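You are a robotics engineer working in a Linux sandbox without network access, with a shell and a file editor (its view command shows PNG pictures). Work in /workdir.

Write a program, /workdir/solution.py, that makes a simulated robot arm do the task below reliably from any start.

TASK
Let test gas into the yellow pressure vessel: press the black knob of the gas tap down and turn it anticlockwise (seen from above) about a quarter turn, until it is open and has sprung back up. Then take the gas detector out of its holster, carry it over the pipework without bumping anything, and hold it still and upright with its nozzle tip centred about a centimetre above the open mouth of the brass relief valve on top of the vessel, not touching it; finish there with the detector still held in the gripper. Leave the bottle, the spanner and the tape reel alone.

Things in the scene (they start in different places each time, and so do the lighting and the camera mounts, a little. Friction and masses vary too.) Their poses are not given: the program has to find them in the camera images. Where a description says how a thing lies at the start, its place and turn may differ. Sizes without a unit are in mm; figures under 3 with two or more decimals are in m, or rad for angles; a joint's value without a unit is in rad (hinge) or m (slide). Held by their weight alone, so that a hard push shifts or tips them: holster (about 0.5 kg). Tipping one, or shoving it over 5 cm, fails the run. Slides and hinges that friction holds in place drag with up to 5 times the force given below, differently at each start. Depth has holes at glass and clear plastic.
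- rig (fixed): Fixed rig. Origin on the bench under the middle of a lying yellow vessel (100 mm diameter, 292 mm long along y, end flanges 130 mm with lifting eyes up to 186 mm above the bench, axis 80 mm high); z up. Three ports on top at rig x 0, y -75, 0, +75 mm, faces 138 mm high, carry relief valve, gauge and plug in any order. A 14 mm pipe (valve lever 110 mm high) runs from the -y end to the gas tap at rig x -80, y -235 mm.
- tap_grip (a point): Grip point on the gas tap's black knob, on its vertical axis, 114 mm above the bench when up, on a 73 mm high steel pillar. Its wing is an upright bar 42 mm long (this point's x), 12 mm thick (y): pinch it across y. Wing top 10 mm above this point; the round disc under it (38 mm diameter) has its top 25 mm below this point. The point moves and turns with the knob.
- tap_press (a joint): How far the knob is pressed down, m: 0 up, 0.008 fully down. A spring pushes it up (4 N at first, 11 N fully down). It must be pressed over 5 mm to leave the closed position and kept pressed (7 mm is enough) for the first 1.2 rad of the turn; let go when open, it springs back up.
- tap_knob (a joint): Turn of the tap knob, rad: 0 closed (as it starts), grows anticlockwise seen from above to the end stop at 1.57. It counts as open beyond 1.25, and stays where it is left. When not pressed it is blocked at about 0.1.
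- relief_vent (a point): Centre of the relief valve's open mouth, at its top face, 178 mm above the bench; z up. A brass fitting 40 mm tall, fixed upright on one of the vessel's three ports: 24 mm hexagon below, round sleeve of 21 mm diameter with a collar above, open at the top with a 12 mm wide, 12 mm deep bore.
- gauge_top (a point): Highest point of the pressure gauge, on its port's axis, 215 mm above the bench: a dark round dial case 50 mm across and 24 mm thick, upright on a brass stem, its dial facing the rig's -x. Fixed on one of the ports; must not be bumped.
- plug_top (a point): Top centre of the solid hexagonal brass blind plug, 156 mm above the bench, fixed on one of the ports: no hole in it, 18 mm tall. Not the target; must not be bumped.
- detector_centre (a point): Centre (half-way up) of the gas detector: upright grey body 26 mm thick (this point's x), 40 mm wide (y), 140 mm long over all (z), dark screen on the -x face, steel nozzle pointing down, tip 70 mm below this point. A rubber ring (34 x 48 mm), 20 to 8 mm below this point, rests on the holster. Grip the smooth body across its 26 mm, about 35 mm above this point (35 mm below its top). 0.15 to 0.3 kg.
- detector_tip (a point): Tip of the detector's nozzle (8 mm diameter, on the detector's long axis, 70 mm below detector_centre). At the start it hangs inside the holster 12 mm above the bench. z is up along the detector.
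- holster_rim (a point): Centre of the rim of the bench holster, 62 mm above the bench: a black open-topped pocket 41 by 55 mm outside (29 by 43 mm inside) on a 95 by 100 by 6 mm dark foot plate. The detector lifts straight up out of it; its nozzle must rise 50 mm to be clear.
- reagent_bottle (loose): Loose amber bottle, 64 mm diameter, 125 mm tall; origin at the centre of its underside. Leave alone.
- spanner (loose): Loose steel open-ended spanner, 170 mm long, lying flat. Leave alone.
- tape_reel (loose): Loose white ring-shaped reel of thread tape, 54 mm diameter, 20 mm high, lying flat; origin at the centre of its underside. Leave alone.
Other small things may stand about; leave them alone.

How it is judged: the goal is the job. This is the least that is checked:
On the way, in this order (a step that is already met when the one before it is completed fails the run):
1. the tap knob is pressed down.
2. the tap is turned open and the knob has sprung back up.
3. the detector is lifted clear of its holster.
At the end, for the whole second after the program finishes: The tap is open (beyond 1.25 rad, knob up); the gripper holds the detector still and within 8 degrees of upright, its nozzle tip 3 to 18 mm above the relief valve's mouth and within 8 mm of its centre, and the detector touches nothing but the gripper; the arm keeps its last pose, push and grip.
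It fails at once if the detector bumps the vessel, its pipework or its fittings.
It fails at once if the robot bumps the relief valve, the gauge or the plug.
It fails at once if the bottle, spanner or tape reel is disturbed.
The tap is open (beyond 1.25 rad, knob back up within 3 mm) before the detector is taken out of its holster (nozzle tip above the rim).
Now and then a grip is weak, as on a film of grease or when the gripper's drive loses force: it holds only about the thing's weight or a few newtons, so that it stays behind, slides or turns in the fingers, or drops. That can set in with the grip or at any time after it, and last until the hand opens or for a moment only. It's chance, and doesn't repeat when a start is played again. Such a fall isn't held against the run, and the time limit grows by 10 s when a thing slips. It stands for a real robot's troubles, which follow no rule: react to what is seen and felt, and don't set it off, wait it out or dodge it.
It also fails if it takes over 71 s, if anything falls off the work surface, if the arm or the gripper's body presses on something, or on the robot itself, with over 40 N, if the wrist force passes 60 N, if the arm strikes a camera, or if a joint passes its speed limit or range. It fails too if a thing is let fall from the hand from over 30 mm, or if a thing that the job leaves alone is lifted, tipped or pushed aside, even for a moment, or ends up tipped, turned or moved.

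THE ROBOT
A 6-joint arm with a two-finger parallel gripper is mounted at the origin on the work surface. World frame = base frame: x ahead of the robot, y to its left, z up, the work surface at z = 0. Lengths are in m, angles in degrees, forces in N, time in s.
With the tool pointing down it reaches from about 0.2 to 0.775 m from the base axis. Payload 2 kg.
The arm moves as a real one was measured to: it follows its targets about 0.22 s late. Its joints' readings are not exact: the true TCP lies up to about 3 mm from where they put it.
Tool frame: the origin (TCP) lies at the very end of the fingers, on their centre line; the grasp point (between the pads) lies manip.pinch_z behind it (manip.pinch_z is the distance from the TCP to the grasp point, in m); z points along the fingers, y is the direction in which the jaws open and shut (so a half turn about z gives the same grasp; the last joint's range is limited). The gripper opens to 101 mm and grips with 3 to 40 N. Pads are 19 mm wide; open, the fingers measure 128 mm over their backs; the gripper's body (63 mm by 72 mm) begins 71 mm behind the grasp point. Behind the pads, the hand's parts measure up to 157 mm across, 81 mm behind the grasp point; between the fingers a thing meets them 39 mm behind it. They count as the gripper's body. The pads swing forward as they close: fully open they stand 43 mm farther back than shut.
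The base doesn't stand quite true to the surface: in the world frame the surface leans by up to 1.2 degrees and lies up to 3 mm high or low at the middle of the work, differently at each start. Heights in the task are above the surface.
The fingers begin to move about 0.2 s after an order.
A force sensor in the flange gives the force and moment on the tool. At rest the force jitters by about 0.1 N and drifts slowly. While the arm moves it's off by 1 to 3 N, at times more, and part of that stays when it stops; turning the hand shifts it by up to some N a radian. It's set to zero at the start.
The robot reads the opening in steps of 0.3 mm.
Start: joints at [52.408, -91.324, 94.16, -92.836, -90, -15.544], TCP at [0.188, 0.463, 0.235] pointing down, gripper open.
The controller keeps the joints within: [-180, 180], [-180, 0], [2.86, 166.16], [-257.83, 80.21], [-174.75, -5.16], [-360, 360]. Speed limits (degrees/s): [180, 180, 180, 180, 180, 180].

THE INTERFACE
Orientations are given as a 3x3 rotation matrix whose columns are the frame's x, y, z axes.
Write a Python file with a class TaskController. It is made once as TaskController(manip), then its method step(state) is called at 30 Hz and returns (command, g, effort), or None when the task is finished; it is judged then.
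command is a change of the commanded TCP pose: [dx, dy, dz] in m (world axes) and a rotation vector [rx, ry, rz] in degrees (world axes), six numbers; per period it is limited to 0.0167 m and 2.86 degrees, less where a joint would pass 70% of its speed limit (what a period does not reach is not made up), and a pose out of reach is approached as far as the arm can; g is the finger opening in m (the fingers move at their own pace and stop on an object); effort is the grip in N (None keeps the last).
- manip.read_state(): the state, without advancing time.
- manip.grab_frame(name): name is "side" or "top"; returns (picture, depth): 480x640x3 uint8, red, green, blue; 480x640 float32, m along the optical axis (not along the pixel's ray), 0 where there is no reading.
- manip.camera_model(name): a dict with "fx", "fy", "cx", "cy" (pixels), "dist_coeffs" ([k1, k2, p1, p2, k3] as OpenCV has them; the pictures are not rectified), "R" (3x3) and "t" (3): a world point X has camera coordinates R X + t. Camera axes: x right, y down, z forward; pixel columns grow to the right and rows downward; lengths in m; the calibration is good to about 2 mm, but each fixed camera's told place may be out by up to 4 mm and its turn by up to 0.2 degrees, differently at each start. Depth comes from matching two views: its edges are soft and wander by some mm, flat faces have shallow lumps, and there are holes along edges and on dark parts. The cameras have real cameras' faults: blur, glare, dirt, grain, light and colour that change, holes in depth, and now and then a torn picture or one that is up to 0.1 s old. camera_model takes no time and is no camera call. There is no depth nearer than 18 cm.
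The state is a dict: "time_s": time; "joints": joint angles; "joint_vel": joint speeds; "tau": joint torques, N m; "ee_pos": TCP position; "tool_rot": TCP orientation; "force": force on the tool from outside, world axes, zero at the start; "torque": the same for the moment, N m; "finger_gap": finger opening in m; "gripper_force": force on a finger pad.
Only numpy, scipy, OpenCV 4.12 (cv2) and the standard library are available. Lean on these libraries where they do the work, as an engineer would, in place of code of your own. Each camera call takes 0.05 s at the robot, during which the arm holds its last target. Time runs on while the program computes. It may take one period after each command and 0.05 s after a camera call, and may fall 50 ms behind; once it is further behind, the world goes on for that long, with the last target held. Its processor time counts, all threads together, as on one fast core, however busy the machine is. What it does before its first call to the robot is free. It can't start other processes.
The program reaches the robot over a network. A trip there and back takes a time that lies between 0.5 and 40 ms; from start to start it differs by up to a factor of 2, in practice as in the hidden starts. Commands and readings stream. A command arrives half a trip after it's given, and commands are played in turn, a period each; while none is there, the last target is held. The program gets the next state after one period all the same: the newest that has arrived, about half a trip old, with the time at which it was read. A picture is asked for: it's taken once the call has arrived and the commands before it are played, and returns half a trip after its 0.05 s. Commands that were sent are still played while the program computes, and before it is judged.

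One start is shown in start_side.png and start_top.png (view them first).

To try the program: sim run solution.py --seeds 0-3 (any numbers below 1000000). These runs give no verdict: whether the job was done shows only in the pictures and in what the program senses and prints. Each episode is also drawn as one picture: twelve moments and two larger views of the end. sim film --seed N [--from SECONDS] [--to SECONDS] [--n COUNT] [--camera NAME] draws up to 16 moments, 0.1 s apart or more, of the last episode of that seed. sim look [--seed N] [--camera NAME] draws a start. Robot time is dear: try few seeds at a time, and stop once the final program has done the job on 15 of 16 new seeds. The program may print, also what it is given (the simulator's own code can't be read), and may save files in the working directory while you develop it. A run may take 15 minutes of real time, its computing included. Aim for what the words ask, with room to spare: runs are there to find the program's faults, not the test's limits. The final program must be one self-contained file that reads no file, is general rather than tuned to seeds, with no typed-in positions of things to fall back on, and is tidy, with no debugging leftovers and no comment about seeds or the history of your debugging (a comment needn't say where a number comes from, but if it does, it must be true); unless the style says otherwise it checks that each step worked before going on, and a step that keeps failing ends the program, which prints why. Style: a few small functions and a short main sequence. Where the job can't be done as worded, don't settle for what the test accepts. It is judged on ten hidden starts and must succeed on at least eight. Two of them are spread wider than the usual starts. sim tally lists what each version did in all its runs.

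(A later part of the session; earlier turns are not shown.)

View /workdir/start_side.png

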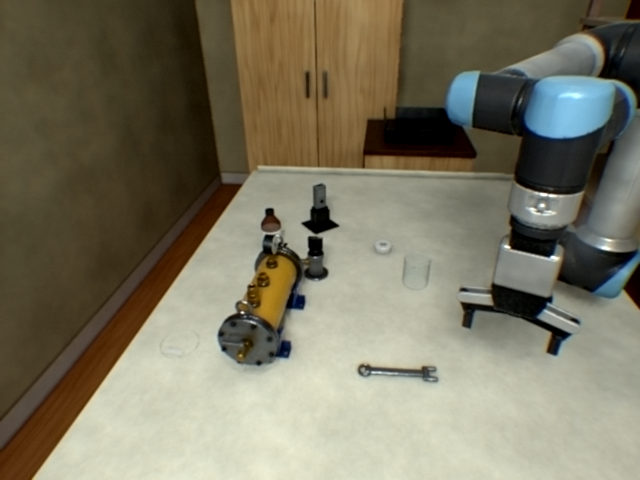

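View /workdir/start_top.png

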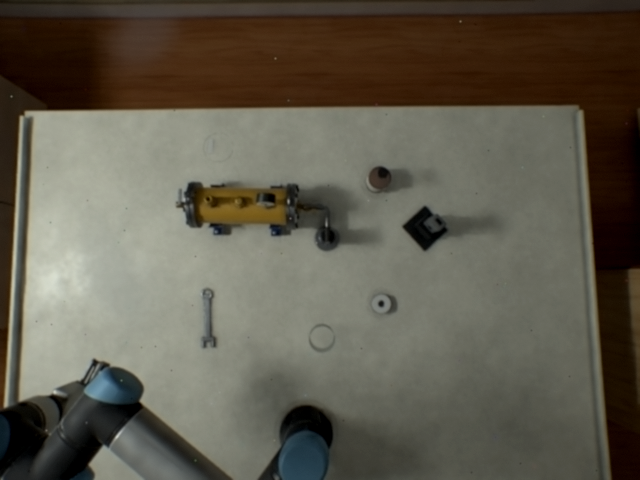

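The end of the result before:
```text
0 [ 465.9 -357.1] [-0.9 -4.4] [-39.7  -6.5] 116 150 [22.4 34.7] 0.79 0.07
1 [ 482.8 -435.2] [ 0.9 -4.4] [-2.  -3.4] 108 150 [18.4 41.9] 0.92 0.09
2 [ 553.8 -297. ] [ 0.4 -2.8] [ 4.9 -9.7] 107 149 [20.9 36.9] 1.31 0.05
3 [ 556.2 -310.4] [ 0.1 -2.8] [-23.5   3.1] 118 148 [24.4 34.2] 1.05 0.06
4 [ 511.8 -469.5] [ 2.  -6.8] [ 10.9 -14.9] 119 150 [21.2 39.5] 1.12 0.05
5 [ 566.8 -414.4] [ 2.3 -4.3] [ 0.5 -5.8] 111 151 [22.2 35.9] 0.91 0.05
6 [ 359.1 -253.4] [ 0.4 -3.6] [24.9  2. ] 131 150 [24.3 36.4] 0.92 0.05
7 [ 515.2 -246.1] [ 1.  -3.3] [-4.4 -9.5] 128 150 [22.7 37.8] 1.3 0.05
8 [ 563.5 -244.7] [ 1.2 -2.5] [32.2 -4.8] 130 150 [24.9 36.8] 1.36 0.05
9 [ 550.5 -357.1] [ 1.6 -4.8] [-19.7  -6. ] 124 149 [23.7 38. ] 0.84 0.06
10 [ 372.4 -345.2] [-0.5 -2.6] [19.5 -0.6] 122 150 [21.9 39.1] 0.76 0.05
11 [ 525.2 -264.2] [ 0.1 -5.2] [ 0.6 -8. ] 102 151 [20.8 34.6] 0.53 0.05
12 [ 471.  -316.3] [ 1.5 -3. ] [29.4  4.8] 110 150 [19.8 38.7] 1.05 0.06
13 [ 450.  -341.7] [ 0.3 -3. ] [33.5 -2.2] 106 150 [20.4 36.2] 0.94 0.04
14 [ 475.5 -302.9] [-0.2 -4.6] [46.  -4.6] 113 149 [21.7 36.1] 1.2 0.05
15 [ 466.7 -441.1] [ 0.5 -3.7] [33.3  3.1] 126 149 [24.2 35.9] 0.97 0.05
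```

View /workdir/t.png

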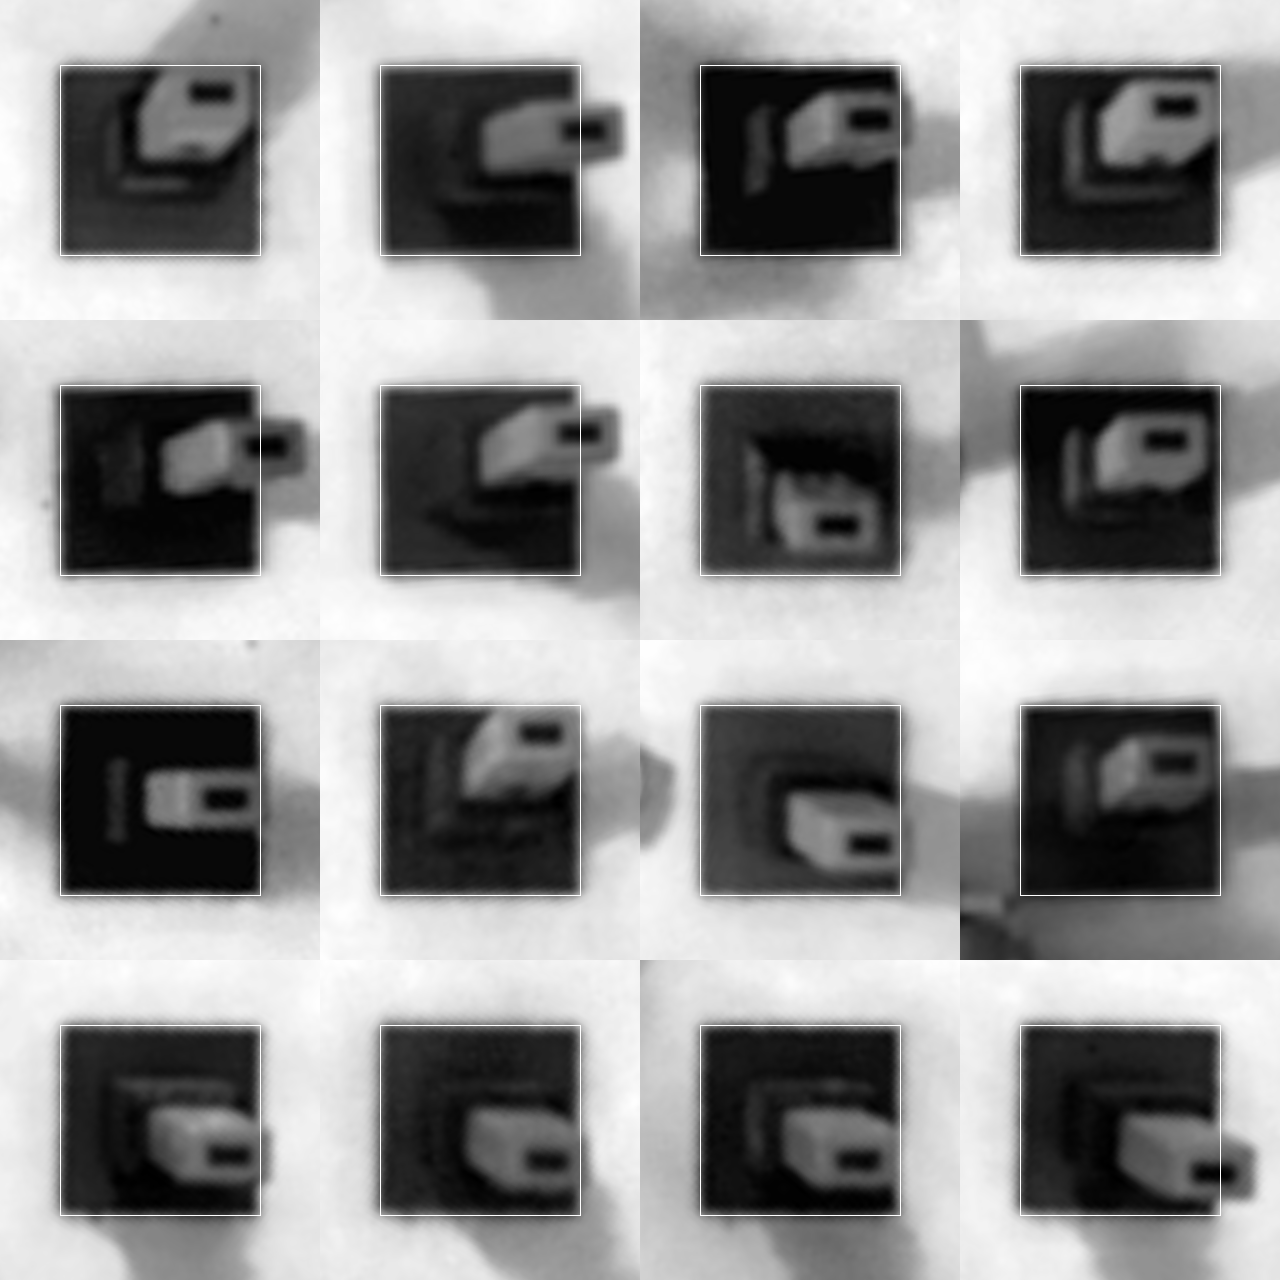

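```bash
cd /workdir; cat perc.py > exp1.py; cat >> exp1.py <<'E'
import pickle
DT=1/30
def down(yaw):
    c,s=np.cos(yaw),np.sin(yaw)
    return np.array([[c,s,0],[s,-c,0],[0,0,-1.]])
class TaskController:
    def __init__(s,m):
        s.m=m;s.top=Camera(m,'top');s.side=Camera(m,'side');s.gen=s.run();s.log=[];s.tag='';s.pics=[]
    def step(s,st):
        s.st=st
        c=next(s.gen,None)
        s.log.append((s.tag,st,s.pos.copy(),s.yaw))
        if c is None: pickle.dump((s.log,s.pics,s.R,s.o,s.info,s.m.camera_model('side')),open('data/e_%d.pkl'%(s.info[0][0]*1e3),'wb'))
        return c
    def cmd(s,pos,yaw):
        dp=s.R@(pos-s.pos);rot=s.R@down(yaw);dr=Rotation.from_matrix(rot@s.rot.T).as_rotvec(degrees=True)
        s.pos,s.yaw,s.rot=np.array(pos,float),yaw,rot
        return np.r_[dp,dr],s.g,s.e
    def move(s,pos,yaw=None,v=.35,T=0):
        yaw=s.yaw if yaw is None else yaw;p0,y0=s.pos,s.yaw;pos=np.array(pos)
        n=int(max(T,.3,1.57*np.linalg.norm(pos-p0)/v,1.57*abs(yaw-y0)/1.3)/DT)
        for i in range(1,n+1):
            a=.5-.5*np.cos(np.pi*i/n);yield s.cmd(p0+a*(pos-p0),y0+a*(yaw-y0))
    def wait(s,t):
        for i in range(int(t/DT)): yield s.cmd(s.pos,s.yaw)
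    def F(s): return s.st['force']@s.R
    def snap(s): s.pics.append((s.tag,s.st,[s.m.grab_frame('side') for i in range(3)]))
    def run(s):
        g,P=s.top.look(5);s.R,s.o=R,o=fit_bench(P);s.top.rebase(R,o);P=(P-o)@R
        c,y,v,h,res=find_rig(s.top,P);det=find_detector(s.top,g,P,c,y)[0];s.info=(c,y,v,det)
        s.pos=(s.st['ee_pos']-o)@R;s.rot=s.st['tool_rot'];s.yaw=np.arctan2(s.rot[1,0],s.rot[0,0]);s.g=.04;s.e=8
        s.snap()
        tap=c+turn2(y)@TAP_XY
        yield from s.move([*s.pos[:2],.28])
        yield from s.move([*tap,.28],y)
        s.tag='down'
        yield from s.move([*tap,.101],v=.2)
        yield from s.wait(.6)
        f0=s.F();s.tag='close';s.g=0
        yield from s.wait(1.2)
        s.tag='centre';ax=down(y)[:,1]
        for i in range(50):
            yield s.cmd(s.pos+ax*np.clip(((s.F()-f0)@ax)*.0003,-.003,.003)*DT,y)
        s.e=30;s.tag='firm'
        yield from s.wait(.6)
        s.tag='press'
        for i in range(100):
            if (s.F()-f0)[2]>15: break
            yield s.cmd(s.pos-[0,0,.005*DT],y)
        s.tag='held'
        yield from s.wait(.6)
        s.tag='turn'
        for i in range(100):
            f=s.F()-f0-[0,0,14]
            yield s.cmd(s.pos+np.clip(f*.0003,-.004,.004)*DT,y+1.5*(i+1)/100)
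        s.tag='turned'
        for i in range(30):
            f=s.F()-f0-[0,0,14]
            yield s.cmd(s.pos+np.clip(f*.0003,-.004,.004)*DT,s.yaw)
        s.tag='rise'
        for i in range(80):
            if (s.F()-f0)[2]<-3: break
            yield s.cmd(s.pos+[0,0,.005*DT],s.yaw)
        s.g=.05;s.tag='open'
        yield from s.wait(1)
        yield from s.move([*s.pos[:2],.2])
        s.tag='todet';dxy,dy=det[5],(det[6]+np.pi/2)%np.pi
        yield from s.move([*dxy,.2],dy)
        s.snap()
        yield from s.move([*dxy,.107],v=.15)
        yield from s.wait(.5)
        s.tag='grip';s.g=0;s.e=10
        yield from s.wait(1)
        s.e=40
        yield from s.wait(.5)
        s.tag='lift'
        yield from s.move([*dxy,.2],v=.12)
        yield from s.wait(.5);s.snap()
        s.tag='up'
        yield from s.move([*dxy,.35],np.pi)
        yield from s.wait(.5);s.snap()
        s.tag='carry';vent=c+turn2(y)@[0,v]
        yield from s.move([*vent,.35])
        yield from s.wait(.5);s.snap()
        s.tag='lower'
        yield from s.move([*vent,.107+.18],v=.1)
        yield from s.wait(.6);s.snap()
E
sim run exp1.py --seeds 0-1; ls data/e_* pics
cat > pl.py <<'E'
import pickle,sys,numpy as np
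np.set_printoptions(precision=1,suppress=True,linewidth=200)
log,pics,R,o,info,_=pickle.load(open(sys.argv[1],'rb'))
for i,(tag,st,p,y) in enumerate(log):
    if i%int(sys.argv[2])==0 and tag not in('','todet'):
        print(f"{st['time_s']:.2f} {tag:6}",p*1e3,((st['ee_pos']-o)@R-p)*1e3,f"{np.degrees(y):.0f} F",st['force']@R,'Tcm',st['torque']*100,f"gap {st['finger_gap']*1e3:.1f} {st['gripper_force']:.1f}")
E
python3 pl.py data/e_571.pkl 4
```

```text
seed 0: ran (35.81 s, 0.2 s of it while the program computed)
  peaks (forces smoothed over 0.04 s; joint_speed as a share of its limit): {'wrist_N': 32.73, 'joint_speed': 0.41}
seed 1: ran (36.24 s, 0.25 s of it while the program computed)
  peaks (forces smoothed over 0.04 s; joint_speed as a share of its limit): {'wrist_N': 27.85, 'joint_speed': 0.4}
seed 0 drawn, picture: /workdir/pics/film_18_0.png
seed 1 drawn, picture: /workdir/pics/film_18_1.png
2 run
data/e_571.pkl
data/e_583.pkl

pics:
film_18_0.png
film_18_1.png
3.54 down   [448.5 -10.  277.8] [-4.5  8.8  2.2] -11 F [ 4.8 -5.4 -0.8] Tcm [-25.3 -17.6  -5.3] gap 39.9 0.0
3.67 down   [448.5 -10.  268. ] [-1.5  3.  11.4] -11 F [ 4.1 -5.2  0.1] Tcm [-21.7 -17.1  -5.8] gap 39.9 0.0
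3.81 down   [448.5 -10.  251.4] [-0.4  0.9 23.8] -11 F [ 4.5 -5.6  0.3] Tcm [-21.1 -16.4  -6.1] gap 39.9 0.0
3.94 down   [448.5 -10.  229.3] [ 0.1  0.2 35.7] -11 F [ 4.  -4.9  0. ] Tcm [-19.8 -15.   -6.3] gap 39.9 0.0
4.08 down   [448.5 -10.  203.8] [ 0.3 -0.  44.9] -11 F [ 4.8 -5.6  1.1] Tcm [-19.4 -15.9  -6.7] gap 39.9 0.0
4.21 down   [448.5 -10.  177.2] [ 0.5 -0.2 50.3] -11 F [ 5.2 -5.5  0.8] Tcm [-19.7 -16.1  -5.8] gap 39.9 0.0
4.34 down   [448.5 -10.  151.7] [ 0.7 -0.2 51.1] -11 F [ 3.9 -5.7 -0.3] Tcm [-21.  -14.6  -5.7] gap 39.9 0.0
4.47 down   [448.5 -10.  129.6] [ 0.8 -0.3 47.5] -11 F [ 4.8 -4.6 -0.4] Tcm [-19.8 -15.1  -6.4] gap 39.9 0.0
4.61 down   [448.5 -10.  113. ] [ 0.7 -0.3 39.7] -11 F [ 4.4 -5.   0.1] Tcm [-19.8 -14.8  -6.1] gap 39.9 0.0
4.74 down   [448.5 -10.  103.2] [ 0.5 -0.2 28.3] -11 F [ 4.6 -5.9  0.1] Tcm [-20.3 -15.2  -6.4] gap 39.9 0.0
4.88 down   [448.5 -10.  101. ] [ 0.2 -0.1 14.7] -11 F [ 4.4 -5.8 -0.3] Tcm [-19.3 -14.   -6. ] gap 39.9 0.0
5.01 down   [448.5 -10.  101. ] [ 0.  -0.   5.5] -11 F [ 4.6 -5.6 -0.2] Tcm [-19.7 -15.5  -6.3] gap 39.9 0.0
5.14 down   [448.5 -10.  101. ] [-0.   0.   1.8] -11 F [ 4.  -5.6 -0.4] Tcm [-20.5 -14.8  -6.3] gap 39.9 0.0
5.28 down   [448.5 -10.  101. ] [-0.   0.   0.5] -11 F [ 4.2 -5.7  0.3] Tcm [-20.5 -14.3  -6.5] gap 39.9 0.0
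5.41 down   [448.5 -10.  101. ] [ 0.  -0.   0.2] -11 F [ 4.3 -5.3  0.3] Tcm [-20.4 -14.9  -6.2] gap 39.9 0.0
5.54 close  [448.5 -10.  101. ] [ 0. -0.  0.] -11 F [ 4.4 -5.6  0.2] Tcm [-20.7 -14.7  -5.7] gap 39.9 0.0
5.67 close  [448.5 -10.  101. ] [-0. -0.  0.] -11 F [ 4.6 -5.5  0.4] Tcm [-20.1 -15.2  -6.6] gap 39.9 0.0
5.81 close  [448.5 -10.  101. ] [ 0.  0. -0.] -11 F [ 4.5 -5.2  0.1] Tcm [-19.9 -15.3  -6.4] gap 26.5 0.0
5.94 close  [448.5 -10.  101. ] [0.2 0.8 0.1] -11 F [5.5 3.3 3. ] Tcm [259.4 -44.9  -4.2] gap 11.5 11.8
6.08 close  [448.5 -10.  101. ] [0.2 0.8 0.1] -11 F [5.1 1.7 3.3] Tcm [218.3 -37.5  -4.8] gap 11.5 11.8
6.21 close  [448.5 -10.  101. ] [0.2 0.9 0.1] -11 F [5.1 1.8 3.1] Tcm [219.1 -38.5  -5.3] gap 11.5 11.8
6.34 close  [448.5 -10.  101. ] [0.2 0.9 0.1] -11 F [5.3 1.7 3.1] Tcm [218.7 -37.9  -5.4] gap 11.5 11.8
6.47 close  [448.5 -10.  101. ] [0.2 0.9 0.1] -11 F [5.1 2.  3.3] Tcm [218.3 -38.1  -5.2] gap 11.5 11.8
6.61 close  [448.5 -10.  101. ] [0.2 0.9 0.1] -11 F [5.3 1.9 3. ] Tcm [218.7 -39.   -5. ] gap 11.5 11.8
6.74 centre [448.5  -9.8 101. ] [0.2 0.6 0.1] -11 F [5.1 1.9 3.2] Tcm [218.2 -38.3  -4.7] gap 11.5 11.8
6.88 centre [448.6  -9.6 101. ] [0.1 0.4 0.1] -11 F [5.  1.2 3.2] Tcm [204.7 -35.   -4.6] gap 11.5 11.8
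7.01 centre [448.6  -9.3 101. ] [0.1 0.2 0.1] -11 F [4.8 0.3 3.3] Tcm [170.9 -26.   -4. ] gap 11.5 11.8
7.14 centre [448.6  -9.1 101. ] [0.1 0.1 0.1] -11 F [ 4.6 -0.7  3.3] Tcm [130.7 -16.7  -3.2] gap 11.5 11.8
7.28 centre [448.7  -8.9 101. ] [0.1 0.  0.1] -11 F [ 4.3 -1.7  3. ] Tcm [93.7 -7.4 -2.6] gap 11.5 11.7
7.41 centre [448.7  -8.8 101. ] [0.  0.  0.1] -11 F [ 3.9 -2.8  3.2] Tcm [62.2  1.3 -2.8] gap 11.5 11.7
7.54 centre [448.7  -8.7 101. ] [ 0.1 -0.   0.1] -11 F [ 4.  -3.1  3.2] Tcm [38.4  7.8 -1.7] gap 11.5 11.7
7.67 centre [448.7  -8.7 101. ] [ 0.  -0.   0.1] -11 F [ 3.8 -4.   3.1] Tcm [18.3 12.7 -2.1] gap 11.5 11.7
7.81 centre [448.7  -8.6 101. ] [ 0.  -0.1  0.1] -11 F [ 3.8 -4.4  2.9] Tcm [ 4.3 15.9 -1.7] gap 11.5 11.7
7.94 centre [448.7  -8.6 101. ] [ 0.  -0.1  0.1] -11 F [ 3.7 -4.5  3.1] Tcm [-6.2 18.9 -1.8] gap 11.5 11.7
8.07 centre [448.7  -8.6 101. ] [ 0.  -0.1  0.2] -11 F [ 3.8 -4.7  3.1] Tcm [-12.9  20.2  -1.9] gap 11.5 11.7
8.21 centre [448.7  -8.6 101. ] [ 0.  -0.1  0.1] -11 F [ 3.6 -5.   3.2] Tcm [-18.5  22.9  -1.5] gap 11.5 11.7
8.34 firm   [448.7  -8.6 101. ] [ 0.1 -0.1  0.2] -11 F [ 3.5 -5.   3.3] Tcm [-22.4  23.5  -1.7] gap 11.5 11.7
8.47 firm   [448.7  -8.6 101. ] [ 0.1 -0.1  0.2] -11 F [ 3.5 -5.2  3.4] Tcm [-24.6  24.6  -1.4] gap 10.3 35.6
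8.61 firm   [448.7  -8.6 101. ] [ 0.1 -0.1  0.2] -11 F [ 3.4 -5.3  3.4] Tcm [-26.4  24.5  -2. ] gap 10.3 35.6
8.74 firm   [448.7  -8.6 101. ] [ 0.1 -0.1  0.2] -11 F [ 3.4 -5.4  3.3] Tcm [-26.2  25.1  -2. ] gap 10.3 35.6
8.88 firm   [448.7  -8.6 101. ] [ 0.1 -0.1  0.2] -11 F [ 3.5 -5.4  3.1] Tcm [-26.4  24.1  -1.8] gap 10.3 35.6
9.01 press  [448.7  -8.6 100.5] [ 0.1 -0.1  0.7] -11 F [ 3.4 -5.2  3.3] Tcm [-26.1  24.7  -1.4] gap 10.3 35.6
9.14 press  [448.7  -8.6  99.8] [ 0.1 -0.1  1.2] -11 F [ 3.4 -5.1  3.6] Tcm [-26.1  27.8  -1.5] gap 10.3 35.6
9.28 press  [448.7  -8.6  99.2] [ 0.1 -0.1  1.4] -11 F [ 3.2 -5.1  4.3] Tcm [-24.4  31.3  -1.5] gap 10.3 35.7
9.41 press  [448.7  -8.6  98.5] [ 0.1 -0.1  1.5] -11 F [ 3.  -5.1  4.7] Tcm [-22.3  37.3  -1.8] gap 10.3 35.7
9.54 press  [448.7  -8.6  97.8] [ 0.1 -0.1  1.6] -11 F [ 3.  -5.1  4.8] Tcm [-21.2  43.7  -1.1] gap 10.3 35.8
9.68 press  [448.7  -8.6  97.2] [ 0.1 -0.1  1.6] -11 F [ 2.5 -5.5  5.8] Tcm [-19.8  51.5  -1.5] gap 10.3 35.9
9.81 press  [448.7  -8.6  96.5] [ 0.1 -0.1  1.6] -11 F [ 2.4 -5.4  6.3] Tcm [-17.5  57.4  -1.5] gap 10.3 36.0
9.94 press  [448.7  -8.6  95.8] [ 0.1 -0.1  1.6] -11 F [ 2.3 -5.1  6.9] Tcm [-15.8  63.4  -0.8] gap 10.3 36.1
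10.07 press  [448.7  -8.6  95.2] [ 0.1 -0.1  1.7] -11 F [ 1.8 -5.   7.6] Tcm [-13.7  71.4  -1.1] gap 10.3 36.1
10.21 press  [448.7  -8.6  94.5] [ 0.2 -0.1  1.7] -11 F [ 1.8 -4.8  8. ] Tcm [-11.   78.2  -1.4] gap 10.3 36.2
10.34 press  [448.7  -8.6  93.8] [ 0.2 -0.1  1.7] -11 F [ 1.7 -5.   8.6] Tcm [-9.5 84.8 -0.8] gap 10.3 36.3
10.47 press  [448.7  -8.6  93.2] [ 0.2 -0.1  1.8] -11 F [ 1.6 -4.8  9.3] Tcm [-6.8 91.7 -0.5] gap 10.3 36.4
10.61 press  [448.7  -8.6  92.5] [ 0.2 -0.1  1.8] -11 F [ 1.2 -4.8  9.7] Tcm [-4.8 99.3 -1. ] gap 10.3 36.5
10.74 press  [448.7  -8.6  91.8] [ 0.2 -0.1  1.8] -11 F [ 1.1 -4.7 10.5] Tcm [ -2.9 106.3  -0.2] gap 10.3 36.6
10.88 held   [448.7  -8.6  91.7] [ 0.4 -0.2  1.7] -11 F [-2.4 -3.4 21.6] Tcm [ 34.6 226.2   0.8] gap 10.3 38.2
11.01 held   [448.7  -8.6  91.7] [ 0.5 -0.2  1.6] -11 F [-4.8 -2.7 28. ] Tcm [ 58.2 312.2   0.5] gap 10.3 39.2
11.14 held   [448.7  -8.6  91.7] [ 0.6 -0.2  1.5] -11 F [-6.  -2.6 30.3] Tcm [ 66.5 343.    2.1] gap 10.3 39.5
11.28 held   [448.7  -8.6  91.7] [ 0.6 -0.2  1.5] -11 F [-6.3 -2.4 30.9] Tcm [ 69.3 352.9   2. ] gap 10.3 39.6
11.41 turn   [448.6  -8.5  91.8] [ 0.7 -0.2  1.3] -10 F [-6.1 -2.6 31.2] Tcm [ 70.4 356.2   2.5] gap 10.3 39.7
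11.54 turn   [448.2  -8.4  92.3] [ 1.1 -0.4  0.8] -7 F [-5.8 -2.5 30.2] Tcm [ 69.9 343.4  -4.1] gap 10.3 39.6
11.68 turn   [447.9  -8.3  92.8] [ 1.2 -0.4  0.4] -3 F [-2.7 -3.  24.5] Tcm [ 64.2 230.9 -26.9] gap 10.3 38.8
11.81 turn   [447.7  -8.2  93. ] [ 1.1 -0.3  0.4] 0 F [ 1.6 -2.6 16.1] Tcm [ 54.7  83.7 -28. ] gap 10.3 37.5
11.94 turn   [447.7  -8.1  92.9] [ 0.9 -0.2  0.6] 4 F [ 5.8 -2.2 10. ] Tcm [ 54.1 -41.7 -29.4] gap 10.3 36.7
12.07 turn   [447.8  -7.9  92.7] [ 0.9 -0.2  1. ] 7 F [ 6.4 -1.   9.8] Tcm [ 79.  -76.3 -29.1] gap 10.3 36.7
12.21 turn   [447.9  -7.7  92.6] [ 0.8 -0.1  1.1] 11 F [ 6.2 -0.6 10.3] Tcm [100.2 -80.7 -29.2] gap 10.3 36.7
12.34 turn   [447.9  -7.5  92.4] [ 0.8 -0.2  1.1] 14 F [ 5.4  0.9 11.9] Tcm [120.8 -56.6 -28.7] gap 10.3 36.9
12.47 turn   [447.9  -7.2  92.4] [ 0.8 -0.2  1.1] 17 F [ 3.8  1.6 14.9] Tcm [138.2  -9.9 -28.8] gap 10.3 37.3
12.61 turn   [447.9  -6.9  92.4] [ 0.9 -0.3  1. ] 21 F [ 2.8  2.3 16.4] Tcm [147.1  25.1 -26.8] gap 10.3 37.5
12.74 turn   [447.8  -6.6  92.5] [ 0.9 -0.3  0.9] 24 F [ 2.3  1.9 16.9] Tcm [144.2  39.2 -27. ] gap 10.3 37.6
12.88 turn   [447.7  -6.3  92.6] [ 1.  -0.4  0.9] 28 F [ 2.   1.9 15.9] Tcm [130.1  34.9 -26.7] gap 10.3 37.5
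13.01 turn   [447.7  -6.1  92.6] [ 0.9 -0.4  0.9] 31 F [ 2.8  1.1 14.7] Tcm [115.9  22.7 -26.5] gap 10.3 37.4
13.14 turn   [447.6  -5.8  92.6] [ 0.9 -0.4  0.8] 35 F [ 2.6  1.  13.9] Tcm [102.5  17.  -26.5] gap 10.3 37.3
13.28 turn   [447.5  -5.5  92.6] [ 0.9 -0.4  0.9] 38 F [ 1.8  1.3 12.9] Tcm [ 91.3  20.9 -25.9] gap 10.3 37.2
13.41 turn   [447.4  -5.2  92.6] [ 0.9 -0.5  0.9] 41 F [ 1.3  1.5 13.9] Tcm [ 85.4  33.9 -24.6] gap 10.3 37.2
13.54 turn   [447.3  -4.9  92.6] [ 1.  -0.5  0.9] 45 F [ 0.6  1.9 14.3] Tcm [ 76.8  47.1 -25.3] gap 10.3 37.3
13.68 turn   [447.1  -4.7  92.6] [ 1.  -0.6  0.9] 48 F [ 0.5  1.2 14.7] Tcm [ 64.3  55.6 -24.7] gap 10.3 37.3
13.81 turn   [446.9  -4.4  92.6] [ 1.  -0.6  0.9] 52 F [-0.5  0.7 14.9] Tcm [ 52.5  60.8 -24.2] gap 10.3 37.3
13.94 turn   [446.7  -4.2  92.6] [ 1.  -0.7  0.9] 55 F [-1.1  0.7 14.4] Tcm [ 38.7  63.1 -23.5] gap 10.3 37.3
14.07 turn   [446.5  -3.9  92.6] [ 1.1 -0.7  0.9] 59 F [-0.4  0.6 14.4] Tcm [ 23.3  58.5 -23.3] gap 10.3 37.3
14.21 turn   [446.3  -3.7  92.6] [ 1.1 -0.7  0.9] 62 F [-0.5  0.  13.8] Tcm [  7.6  53.1 -23.5] gap 10.3 37.3
14.34 turn   [446.1  -3.5  92.5] [ 1.1 -0.7  0.9] 66 F [-1.  -0.4 13.6] Tcm [ -8.2  52.7 -22.2] gap 10.3 37.2
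14.47 turn   [445.9  -3.3  92.5] [ 1.1 -0.8  1. ] 69 F [-1.3 -0.8 13.8] Tcm [-21.   57.4 -23. ] gap 10.3 37.2
14.61 turn   [445.7  -3.1  92.5] [ 1.1 -0.8  1. ] 72 F [-1.7 -1.3 14.1] Tcm [-32.4  63.7 -21.8] gap 10.3 37.3
14.74 turned [445.4  -2.9  92.5] [ 1.2 -0.8  1. ] 75 F [-2.4 -1.4 13.9] Tcm [-44.6  67.3 -21.8] gap 10.3 37.3
14.88 turned [445.2  -2.8  92.5] [ 1.2 -0.8  1. ] 75 F [-2.3 -2.  13.8] Tcm [-59.1  63.8 -22.4] gap 10.3 37.3
15.01 turned [444.9  -2.6  92.4] [ 1.3 -0.9  1. ] 75 F [-1.9 -2.3 13.1] Tcm [-80.4  29.1 -22.4] gap 10.3 37.2
15.14 turned [444.7  -2.5  92.4] [ 1.3 -0.9  1.1] 75 F [-0.7 -2.9 12. ] Tcm [-105.9  -17.3  -21.4] gap 10.3 37.0
15.28 turned [444.5  -2.5  92.3] [ 1.4 -0.9  1.2] 75 F [ 1.  -3.8 11.4] Tcm [-126.2  -62.6  -22.1] gap 10.3 36.9
15.41 turned [444.4  -2.4  92.1] [ 1.4 -1.   1.3] 75 F [ 1.8 -4.3 11.6] Tcm [-141.5  -92.3  -21.5] gap 10.3 36.9
15.54 turned [444.3  -2.4  92. ] [ 1.5 -1.   1.4] 75 F [ 2.2 -4.5 12.2] Tcm [-148.7 -107.6  -21.4] gap 10.3 37.0
15.68 turned [444.3  -2.3  92. ] [ 1.5 -1.   1.4] 75 F [ 2.6 -4.7 13.1] Tcm [-154.1 -114.1  -21.8] gap 10.3 37.1
15.81 rise   [444.3  -2.3  92.5] [ 1.5 -1.   0.9] 75 F [ 2.6 -4.9 13.8] Tcm [-157.  -119.5  -21. ] gap 10.3 37.2
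15.94 rise   [444.3  -2.3  93.1] [ 1.5 -1.   0.3] 75 F [ 3.8 -4.9 10.6] Tcm [-171.6 -160.5  -21.1] gap 10.3 36.8
16.07 rise   [444.3  -2.3  93.8] [ 1.4 -1.  -0. ] 75 F [ 4.2 -5.1  9.8] Tcm [-174.7 -173.2  -21.7] gap 10.3 36.7
16.21 rise   [444.3  -2.3  94.5] [ 1.4 -1.  -0.1] 75 F [ 4.3 -5.3  9. ] Tcm [-178.3 -181.   -21.1] gap 10.3 36.6
16.34 rise   [444.3  -2.3  95.1] [ 1.4 -1.  -0.2] 75 F [ 4.6 -5.4  8.5] Tcm [-180.7 -188.1  -21.7] gap 10.3 36.5
16.48 rise   [444.3  -2.3  95.8] [ 1.4 -1.  -0.2] 75 F [ 4.8 -5.1  7.9] Tcm [-183.2 -196.2  -21.2] gap 10.3 36.4
16.61 rise   [444.3  -2.3  96.5] [ 1.4 -1.  -0.2] 75 F [ 5.2 -5.2  7.1] Tcm [-187.5 -203.   -21.5] gap 10.3 36.3
16.74 rise   [444.3  -2.3  97.1] [ 1.3 -1.  -0.3] 75 F [ 5.2 -5.3  6.6] Tcm [-191.1 -210.3  -21.5] gap 10.3 36.2
16.88 rise   [444.3  -2.3  97.8] [ 1.3 -1.  -0.3] 75 F [ 5.6 -5.4  6. ] Tcm [-194.8 -218.3  -21.3] gap 10.3 36.2
17.01 rise   [444.3  -2.3  98.5] [ 1.3 -1.  -0.3] 75 F [ 5.8 -5.9  5.5] Tcm [-198.8 -225.6  -21. ] gap 10.3 36.1
17.14 rise   [444.3  -2.3  99.1] [ 1.3 -1.  -0.3] 75 F [ 6.  -5.5  5.1] Tcm [-201.1 -232.6  -20.8] gap 10.3 36.0
17.27 rise   [444.3  -2.3  99.8] [ 1.3 -1.  -0.4] 75 F [ 6.2 -5.9  4.3] Tcm [-205.  -239.9  -21.1] gap 10.3 35.9
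17.41 rise   [444.3  -2.3 100.5] [ 1.3 -1.  -0.4] 75 F [ 6.5 -6.1  3.5] Tcm [-207.9 -247.2  -21.6] gap 10.3 35.8
17.54 rise   [444.3  -2.3 101.1] [ 1.3 -1.  -0.4] 75 F [ 6.5 -6.3  3.1] Tcm [-210.5 -254.5  -21.2] gap 10.3 35.7
17.68 rise   [444.3  -2.3 101.8] [ 1.3 -1.  -0.4] 75 F [ 6.4 -6.3  2.1] Tcm [-212.7 -261.1  -20.7] gap 10.3 35.6
17.81 open   [444.3  -2.3 102.1] [ 1.1 -0.9 -0.4] 75 F [ 9.2 -7.2 -6.7] Tcm [-246.7 -357.1  -20.6] gap 10.3 34.3
17.94 open   [444.3  -2.3 102.1] [ 0.9 -0.9 -0.2] 75 F [ 11.3  -7.9 -12.9] Tcm [-268.5 -419.5  -19.4] gap 10.3 33.3
18.07 open   [444.3  -2.3 102.1] [ 0.1 -0.2 -0.2] 75 F [-0.7  0.6 -0.1] Tcm [1.9 4.7 0.2] gap 19.7 0.0
18.21 open   [444.3  -2.3 102.1] [ 0.  -0.  -0.1] 75 F [-0.9  0.2 -0.2] Tcm [-1.7  1.8 -0.5] gap 36.5 0.0
18.34 open   [444.3  -2.3 102.1] [ 0. -0. -0.] 75 F [-0.6 -0.  -0.3] Tcm [-1.7  1.2 -0. ] gap 49.9 0.0
18.48 open   [444.3  -2.3 102.1] [-0. -0. -0.] 75 F [-0.5  0.1 -0.2] Tcm [-1.9  1.8  0.6] gap 49.9 0.0
18.61 open   [444.3  -2.3 102.1] [ 0. -0. -0.] 75 F [-0.8 -0.1 -0.2] Tcm [-0.6  1.4 -0. ] gap 49.9 0.0
18.74 open   [444.3  -2.3 102.1] [-0. -0. -0.] 75 F [-0.6  0.  -0.2] Tcm [-1.4  1.2  0.5] gap 49.9 0.0
18.88 open   [444.3  -2.3 123.3] [ -0.   -0.  -21.1] 75 F [-0.6  0.1 -0.5] Tcm [-2.   1.7 -0.5] gap 49.9 0.0
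19.01 open   [444.3  -2.3 168.4] [ -0.3   0.1 -60.4] 75 F [-1.1 -0.3 -2.2] Tcm [-1.2  2.5  0.6] gap 49.9 0.0
19.14 open   [444.3  -2.3 198.6] [  0.5  -0.2 -65.6] 75 F [-1.4 -0.4 -0.9] Tcm [-1.9  2.7 -0.2] gap 49.9 0.0
22.54 grip   [ 465.1 -361.4  107. ] [-0.   0.   0.1] 44 F [ 2.2 -0.8  0.2] Tcm [-3.9 -8.2 -1.2] gap 49.9 0.0
22.68 grip   [ 465.1 -361.4  107. ] [0. 0. 0.] 44 F [ 2.1 -0.9  0.2] Tcm [-4.  -7.8 -1.5] gap 49.9 0.0
22.81 grip   [ 465.1 -361.4  107. ] [ 0. -0.  0.] 44 F [ 2.  -0.7  0.1] Tcm [-4.8 -7.8 -1.5] gap 36.5 0.0
22.94 grip   [ 465.1 -361.4  107. ] [-0.   0.   0.1] 44 F [1.6 0.1 1.3] Tcm [18.5 12.3 -1.4] gap 25.9 9.7
23.07 grip   [ 465.1 -361.4  107. ] [-0.  0.  0.] 44 F [ 1.6 -0.   1.5] Tcm [20.6 15.5 -1. ] gap 25.9 9.7
23.21 grip   [ 465.1 -361.4  107. ] [-0.  0.  0.] 44 F [1.5 0.1 1. ] Tcm [22.8 17.3 -0.6] gap 25.9 10.3
23.34 grip   [ 465.1 -361.4  107. ] [-0.   0.1  0. ] 44 F [1.5 0.1 1. ] Tcm [23.4 17.2 -1.5] gap 25.9 10.3
23.48 grip   [ 465.1 -361.4  107. ] [-0.1  0.1  0. ] 44 F [ 1.4 -0.   1.1] Tcm [23.8 17.3 -1.3] gap 25.9 10.3
23.61 grip   [ 465.1 -361.4  107. ] [-0.  0.  0.] 44 F [1.4 0.2 1.3] Tcm [23.  17.6 -1.7] gap 25.0 43.3
23.74 grip   [ 465.1 -361.4  107. ] [-0.   0.1  0. ] 44 F [1.5 0.1 1.3] Tcm [23.3 17.9 -0.7] gap 25.0 43.3
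23.88 grip   [ 465.1 -361.4  107. ] [-0.  0.  0.] 44 F [1.4 0.2 1.9] Tcm [24.  17.8 -1.3] gap 25.0 43.3
24.01 lift   [ 465.1 -361.4  107.7] [-0.1  0.  -0.7] 44 F [1.2 0.  1.6] Tcm [23.6 17.5 -2. ] gap 25.0 43.3
24.14 lift   [ 465.1 -361.4  113.2] [-0.1  0.1 -6.1] 44 F [ 2.3 -1.  -2.4] Tcm [-12.8 -15.6  -1.5] gap 25.0 42.9
24.27 lift   [ 465.1 -361.4  123.6] [ -0.2   0.2 -14.7] 44 F [ 2.4 -0.9 -3. ] Tcm [-5.  -8.2 -1.6] gap 25.0 43.0
24.41 lift   [ 465.1 -361.4  137.6] [ -0.2   0.2 -22.7] 44 F [ 1.8 -0.8 -3.2] Tcm [-5.7 -7.3 -2.1] gap 25.0 43.0
24.54 lift   [ 465.1 -361.4  153.5] [ -0.1   0.1 -28.5] 44 F [ 1.9 -0.8 -2.9] Tcm [-4.6 -8.2 -2.1] gap 25.0 42.9
24.68 lift   [ 465.1 -361.4  169.4] [ -0.   0. -31.] 44 F [ 1.7 -0.5 -3. ] Tcm [-4.4 -6.3 -1.9] gap 25.0 42.9
24.81 lift   [ 465.1 -361.4  183.4] [  0.   -0.1 -29.9] 44 F [ 1.3 -0.5 -3.1] Tcm [-4.4 -7.7 -2. ] gap 25.0 42.9
24.94 lift   [ 465.1 -361.4  193.8] [  0.1  -0.1 -25.2] 44 F [ 2.2 -0.4 -3.4] Tcm [-4.8 -7.9 -1.3] gap 25.0 42.9
25.07 lift   [ 465.1 -361.4  199.3] [  0.1  -0.1 -17.5] 44 F [ 2.3 -0.7 -3. ] Tcm [-3.5 -8.2 -1. ] gap 25.0 42.9
25.21 lift   [ 465.1 -361.4  200. ] [ 0.  -0.  -8.4] 44 F [ 2.1 -1.  -2.3] Tcm [-4.5 -6.5 -1.5] gap 25.0 42.9
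25.34 lift   [ 465.1 -361.4  200. ] [-0.   0.  -3.2] 44 F [ 1.6 -0.6 -2.8] Tcm [-3.8 -7.1 -1.9] gap 25.0 42.9
25.48 lift   [ 465.1 -361.4  200. ] [-0.1  0.1 -1.2] 44 F [ 2.3 -0.6 -3.1] Tcm [-4.4 -7.9 -1.9] gap 25.0 42.9
25.61 lift   [ 465.1 -361.4  200. ] [-0.1  0.1 -0.6] 44 F [ 2.2 -0.9 -2.9] Tcm [-5.2 -8.1 -1.7] gap 25.0 42.9
25.95 up     [ 465.1 -361.4  200.4] [-0.1  0.1 -0.7] 44 F [ 2.1 -0.7 -2.7] Tcm [-5.2 -7.5 -1.8] gap 25.0 42.9
26.08 up     [ 465.1 -361.4  202.4] [-0.1  0.1 -2.6] 46 F [ 1.9 -0.8 -2.7] Tcm [-4.3 -6.8 -1.8] gap 25.0 42.9
26.22 up     [ 465.1 -361.4  206. ] [-0.1  0.2 -5.3] 49 F [ 1.6 -0.7 -3.5] Tcm [-4.9 -7.7 -1. ] gap 25.0 42.9
26.35 up     [ 465.1 -361.4  211. ] [-0.1  0.1 -8.2] 54 F [ 2.  -1.1 -3.3] Tcm [-4.7 -7.9 -1.4] gap 25.0 42.9
26.48 up     [ 465.1 -361.4  217.4] [ -0.1   0.1 -11.1] 60 F [ 1.6 -0.5 -2.8] Tcm [-4.1 -5.9 -0.4] gap 25.0 42.9
26.62 up     [ 465.1 -361.4  225. ] [ -0.1   0.1 -13.7] 67 F [ 0.6 -0.  -3.2] Tcm [-3.1 -4.6 -0.6] gap 25.0 42.9
26.75 up     [ 465.1 -361.4  233.6] [ -0.1   0.1 -16. ] 74 F [ 0.6 -0.8 -3.4] Tcm [-2.7 -4.3 -0.2] gap 25.0 42.9
26.88 up     [ 465.1 -361.4  243.2] [ -0.1   0.1 -18. ] 83 F [-0.7  0.3 -3.3] Tcm [-1.9  0.   0.3] gap 25.0 43.0
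27.02 up     [ 465.1 -361.4  253.4] [ -0.    0.1 -19.7] 92 F [-0.7 -0.6 -2.8] Tcm [-1.5  0.8  0.3] gap 25.0 43.0
27.15 up     [ 465.1 -361.4  264.1] [ -0.    0.  -20.9] 102 F [-1.3 -0.4 -3. ] Tcm [-2.1  4.3 -0.3] gap 25.0 43.0
27.28 up     [ 465.1 -361.4  275. ] [  0.    0.  -21.7] 112 F [-1.7 -0.  -3.9] Tcm [-1.2  5.9  0.9] gap 25.0 43.0
27.42 up     [ 465.1 -361.4  285.9] [ -0.  -0. -22.] 122 F [-3.8 -0.3 -2.7] Tcm [-2.5 11.   0.9] gap 25.0 43.0
27.55 up     [ 465.1 -361.4  296.6] [  0.   -0.  -21.9] 132 F [-4.  -0.2 -3.9] Tcm [-3.6 13.5  0.3] gap 25.0 43.0
27.68 up     [ 465.1 -361.4  306.8] [  0.   -0.  -21.3] 141 F [-5.4 -1.7 -4.2] Tcm [-6.1 16.2 -0.3] gap 25.0 43.0
27.82 up     [ 465.1 -361.4  316.4] [  0.   -0.  -20.2] 150 F [-5.2 -1.5 -3. ] Tcm [-7.5 17.9 -1. ] gap 25.0 42.9
27.95 up     [ 465.1 -361.4  325. ] [  0.   -0.  -18.7] 157 F [-6.2 -3.5 -2.7] Tcm [-13.   20.8   0.3] gap 25.0 42.9
28.08 up     [ 465.1 -361.4  332.6] [  0.   -0.  -16.9] 164 F [-5.7 -3.7 -2.7] Tcm [-14.6  21.7  -1.2] gap 25.0 42.9
28.22 up     [ 465.1 -361.4  339. ] [  0.   -0.  -14.7] 170 F [-7.3 -3.7 -3. ] Tcm [-17.   22.5  -2. ] gap 25.0 42.9
28.35 up     [ 465.1 -361.4  344. ] [  0.   -0.  -12.2] 175 F [-6.7 -4.6 -3.2] Tcm [-18.4  21.2  -2.4] gap 25.0 42.9
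28.48 up     [ 465.1 -361.4  347.6] [ 0.  -0.  -9.4] 178 F [-7.2 -5.8 -3.1] Tcm [-20.6  22.2  -3. ] gap 25.0 42.9
28.62 up     [ 465.1 -361.4  349.6] [-0.  -0.  -6.4] 180 F [-6.5 -5.8 -3.3] Tcm [-21.5  21.7  -3.7] gap 25.0 42.9
28.75 up     [ 465.1 -361.4  350. ] [-0.   0.  -3.4] 180 F [-7.2 -6.2 -2.6] Tcm [-22.7  22.3  -4.7] gap 25.0 42.9
28.88 up     [ 465.1 -361.4  350. ] [-0.   0.  -1.4] 180 F [-7.2 -6.7 -2.9] Tcm [-22.9  23.4  -4.1] gap 25.0 42.9
29.02 up     [ 465.1 -361.4  350. ] [-0.   0.1 -0.7] 180 F [-6.5 -6.4 -2.6] Tcm [-23.5  22.5  -4.5] gap 25.0 42.9
29.15 up     [ 465.1 -361.4  350. ] [-0.   0.  -0.4] 180 F [-6.5 -6.8 -3. ] Tcm [-24.   22.1  -4.6] gap 25.0 42.9
29.49 carry  [ 465.2 -360.5  350. ] [-0.2 -0.9 -0.3] 180 F [-6.6 -6.5 -3. ] Tcm [-24.8  22.5  -4.5] gap 25.0 42.9
29.62 carry  [ 466.7 -352.9  350. ] [-1.6 -8.2 -0.3] 180 F [-6.7 -6.7 -3.4] Tcm [-28.8  23.2  -3.3] gap 25.0 42.9
29.76 carry  [ 469.4 -338.1  350. ] [ -3.9 -20.2  -0.3] 180 F [-6.9 -6.5 -2.5] Tcm [-32.6  24.7  -4.7] gap 25.0 42.9
29.89 carry  [ 473.5 -316.4  350. ] [ -6.3 -33.5  -0.3] 180 F [-6.7 -6.9 -3.3] Tcm [-33.7  25.3  -4. ] gap 25.0 42.9
30.02 carry  [ 478.8 -288.3  350. ] [ -8.7 -46.7  -0.3] 180 F [-7.1 -7.4 -2.6] Tcm [-37.   23.6  -3.6] gap 25.0 42.9
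30.16 carry  [ 485.1 -254.7  350. ] [-10.7 -58.8  -0.3] 180 F [-6.9 -7.3 -2.5] Tcm [-34.3  23.7  -4. ] gap 25.0 42.9
30.29 carry  [ 492.4 -216.3  350. ] [-12.5 -69.3  -0.2] 180 F [-6.2 -6.9 -2.9] Tcm [-34.1  24.4  -3.8] gap 25.0 42.9
30.43 carry  [ 500.3 -174.3  350. ] [-13.8 -78.   -0.2] 180 F [-6.4 -7.5 -3.4] Tcm [-32.6  23.5  -4.3] gap 25.0 42.9
30.56 carry  [ 508.6 -129.7  350. ] [-14.8 -84.8  -0.2] 180 F [-7.  -7.8 -2.3] Tcm [-31.2  24.   -4.8] gap 25.0 42.9
30.69 carry  [517.3 -83.8 350. ] [-15.3 -89.2  -0.2] 180 F [-7.5 -6.5 -2.3] Tcm [-29.7  23.3  -3.9] gap 25.0 42.9
30.82 carry  [526.  -37.6 350. ] [-15.5 -91.4  -0.1] 180 F [-6.7 -6.7 -2.6] Tcm [-28.   23.3  -4.4] gap 25.0 42.9
30.96 carry  [534.4   7.4 350. ] [-15.3 -91.1  -0.2] 180 F [-7.4 -7.3 -1.4] Tcm [-25.2  23.   -4.4] gap 25.0 42.9
31.09 carry  [542.5  50.2 350. ] [-14.8 -88.5  -0.2] 180 F [-6.5 -7.1 -2.5] Tcm [-23.4  23.3  -3.9] gap 25.0 42.9
31.23 carry  [549.9  89.5 350. ] [-13.9 -83.5  -0.1] 180 F [-5.4 -6.3 -2.6] Tcm [-22.4  22.   -4.2] gap 25.0 42.9
31.36 carry  [556.5 124.5 350. ] [-12.7 -76.3  -0.1] 180 F [-6.9 -6.3 -3.1] Tcm [-19.7  22.   -4.1] gap 25.0 42.9
31.49 carry  [562. 154. 350.] [-11.2 -67.   -0.1] 180 F [-7.6 -6.6 -2. ] Tcm [-18.5  21.3  -4.6] gap 25.0 42.9
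31.62 carry  [566.4 177.4 350. ] [ -9.4 -55.8  -0.1] 180 F [-6.9 -5.9 -2. ] Tcm [-17.2  22.1  -4.3] gap 25.0 42.9
31.76 carry  [569.5 194.  350. ] [ -7.3 -43.1  -0.1] 180 F [-6.9 -5.3 -2.4] Tcm [-15.4  21.8  -4.6] gap 25.0 42.9
31.89 carry  [571.3 203.3 350. ] [ -5.  -29.3  -0.2] 180 F [-6.8 -6.2 -2.8] Tcm [-15.4  20.3  -3.6] gap 25.0 42.9
32.02 carry  [571.7 205.4 350. ] [ -2.5 -14.9  -0.2] 180 F [-6.8 -5.9 -2.3] Tcm [-13.2  20.3  -3.5] gap 25.0 42.9
32.16 carry  [571.7 205.4 350. ] [-1.  -5.5 -0.3] 180 F [-6.7 -6.1 -2.3] Tcm [-17.   21.9  -4.2] gap 25.0 42.9
32.29 carry  [571.7 205.4 350. ] [-0.4 -1.8 -0.3] 180 F [-6.5 -6.5 -2.9] Tcm [-20.9  21.6  -4.6] gap 25.0 42.9
32.42 carry  [571.7 205.4 350. ] [-0.2 -0.6 -0.3] 180 F [-6.6 -6.6 -2.7] Tcm [-23.4  22.   -4.3] gap 25.0 42.9
32.76 lower  [571.7 205.4 349.3] [-0.1 -0.   0.4] 180 F [-6.8 -6.8 -2.6] Tcm [-25.4  23.2  -3.6] gap 25.0 42.9
32.89 lower  [571.7 205.4 343.6] [-0.1 -0.   6. ] 180 F [-6.8 -6.9 -2.4] Tcm [-24.6  23.4  -3.9] gap 25.0 42.9
33.02 lower  [571.7 205.4 333.3] [-0.  -0.  14.1] 180 F [-6.7 -6.4 -2.3] Tcm [-24.3  23.2  -4.5] gap 25.0 42.9
33.16 lower  [571.7 205.4 320.2] [ 0.  -0.  21.1] 180 F [-5.8 -6.1 -2.2] Tcm [-23.8  22.3  -3.9] gap 25.0 42.9
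33.29 lower  [571.7 205.4 306.8] [ 0.1  0.  24.7] 180 F [-6.3 -5.6 -2. ] Tcm [-23.4  22.8  -3.7] gap 25.0 42.9
33.42 lower  [571.7 205.4 295.6] [ 0.1  0.  23.8] 180 F [-6.6 -6.6 -2. ] Tcm [-24.8  22.9  -3.8] gap 25.0 42.9
33.56 lower  [571.7 205.4 288.6] [ 0.1  0.  18.4] 180 F [-6.2 -7.  -2.5] Tcm [-24.3  21.9  -4.1] gap 25.0 42.9
33.69 lower  [571.7 205.4 287. ] [0.  0.  9.8] 180 F [-6.5 -6.2 -2.7] Tcm [-24.2  22.   -4.8] gap 25.0 42.9
33.83 lower  [571.7 205.4 287. ] [-0.1  0.   3.5] 180 F [-6.  -6.6 -2.2] Tcm [-25.1  22.   -3.9] gap 25.0 42.9
33.96 lower  [571.7 205.4 287. ] [-0.1 -0.   0.9] 180 F [-6.6 -6.8 -2.3] Tcm [-24.9  23.2  -3. ] gap 25.0 42.9
34.09 lower  [571.7 205.4 287. ] [-0.1 -0.   0.1] 180 F [-6.5 -6.6 -2.4] Tcm [-24.3  22.9  -3.6] gap 25.0 42.9
34.23 lower  [571.7 205.4 287. ] [-0.1 -0.  -0.2] 180 F [-6.6 -6.7 -2.4] Tcm [-24.5  21.9  -3.8] gap 25.0 42.9
```

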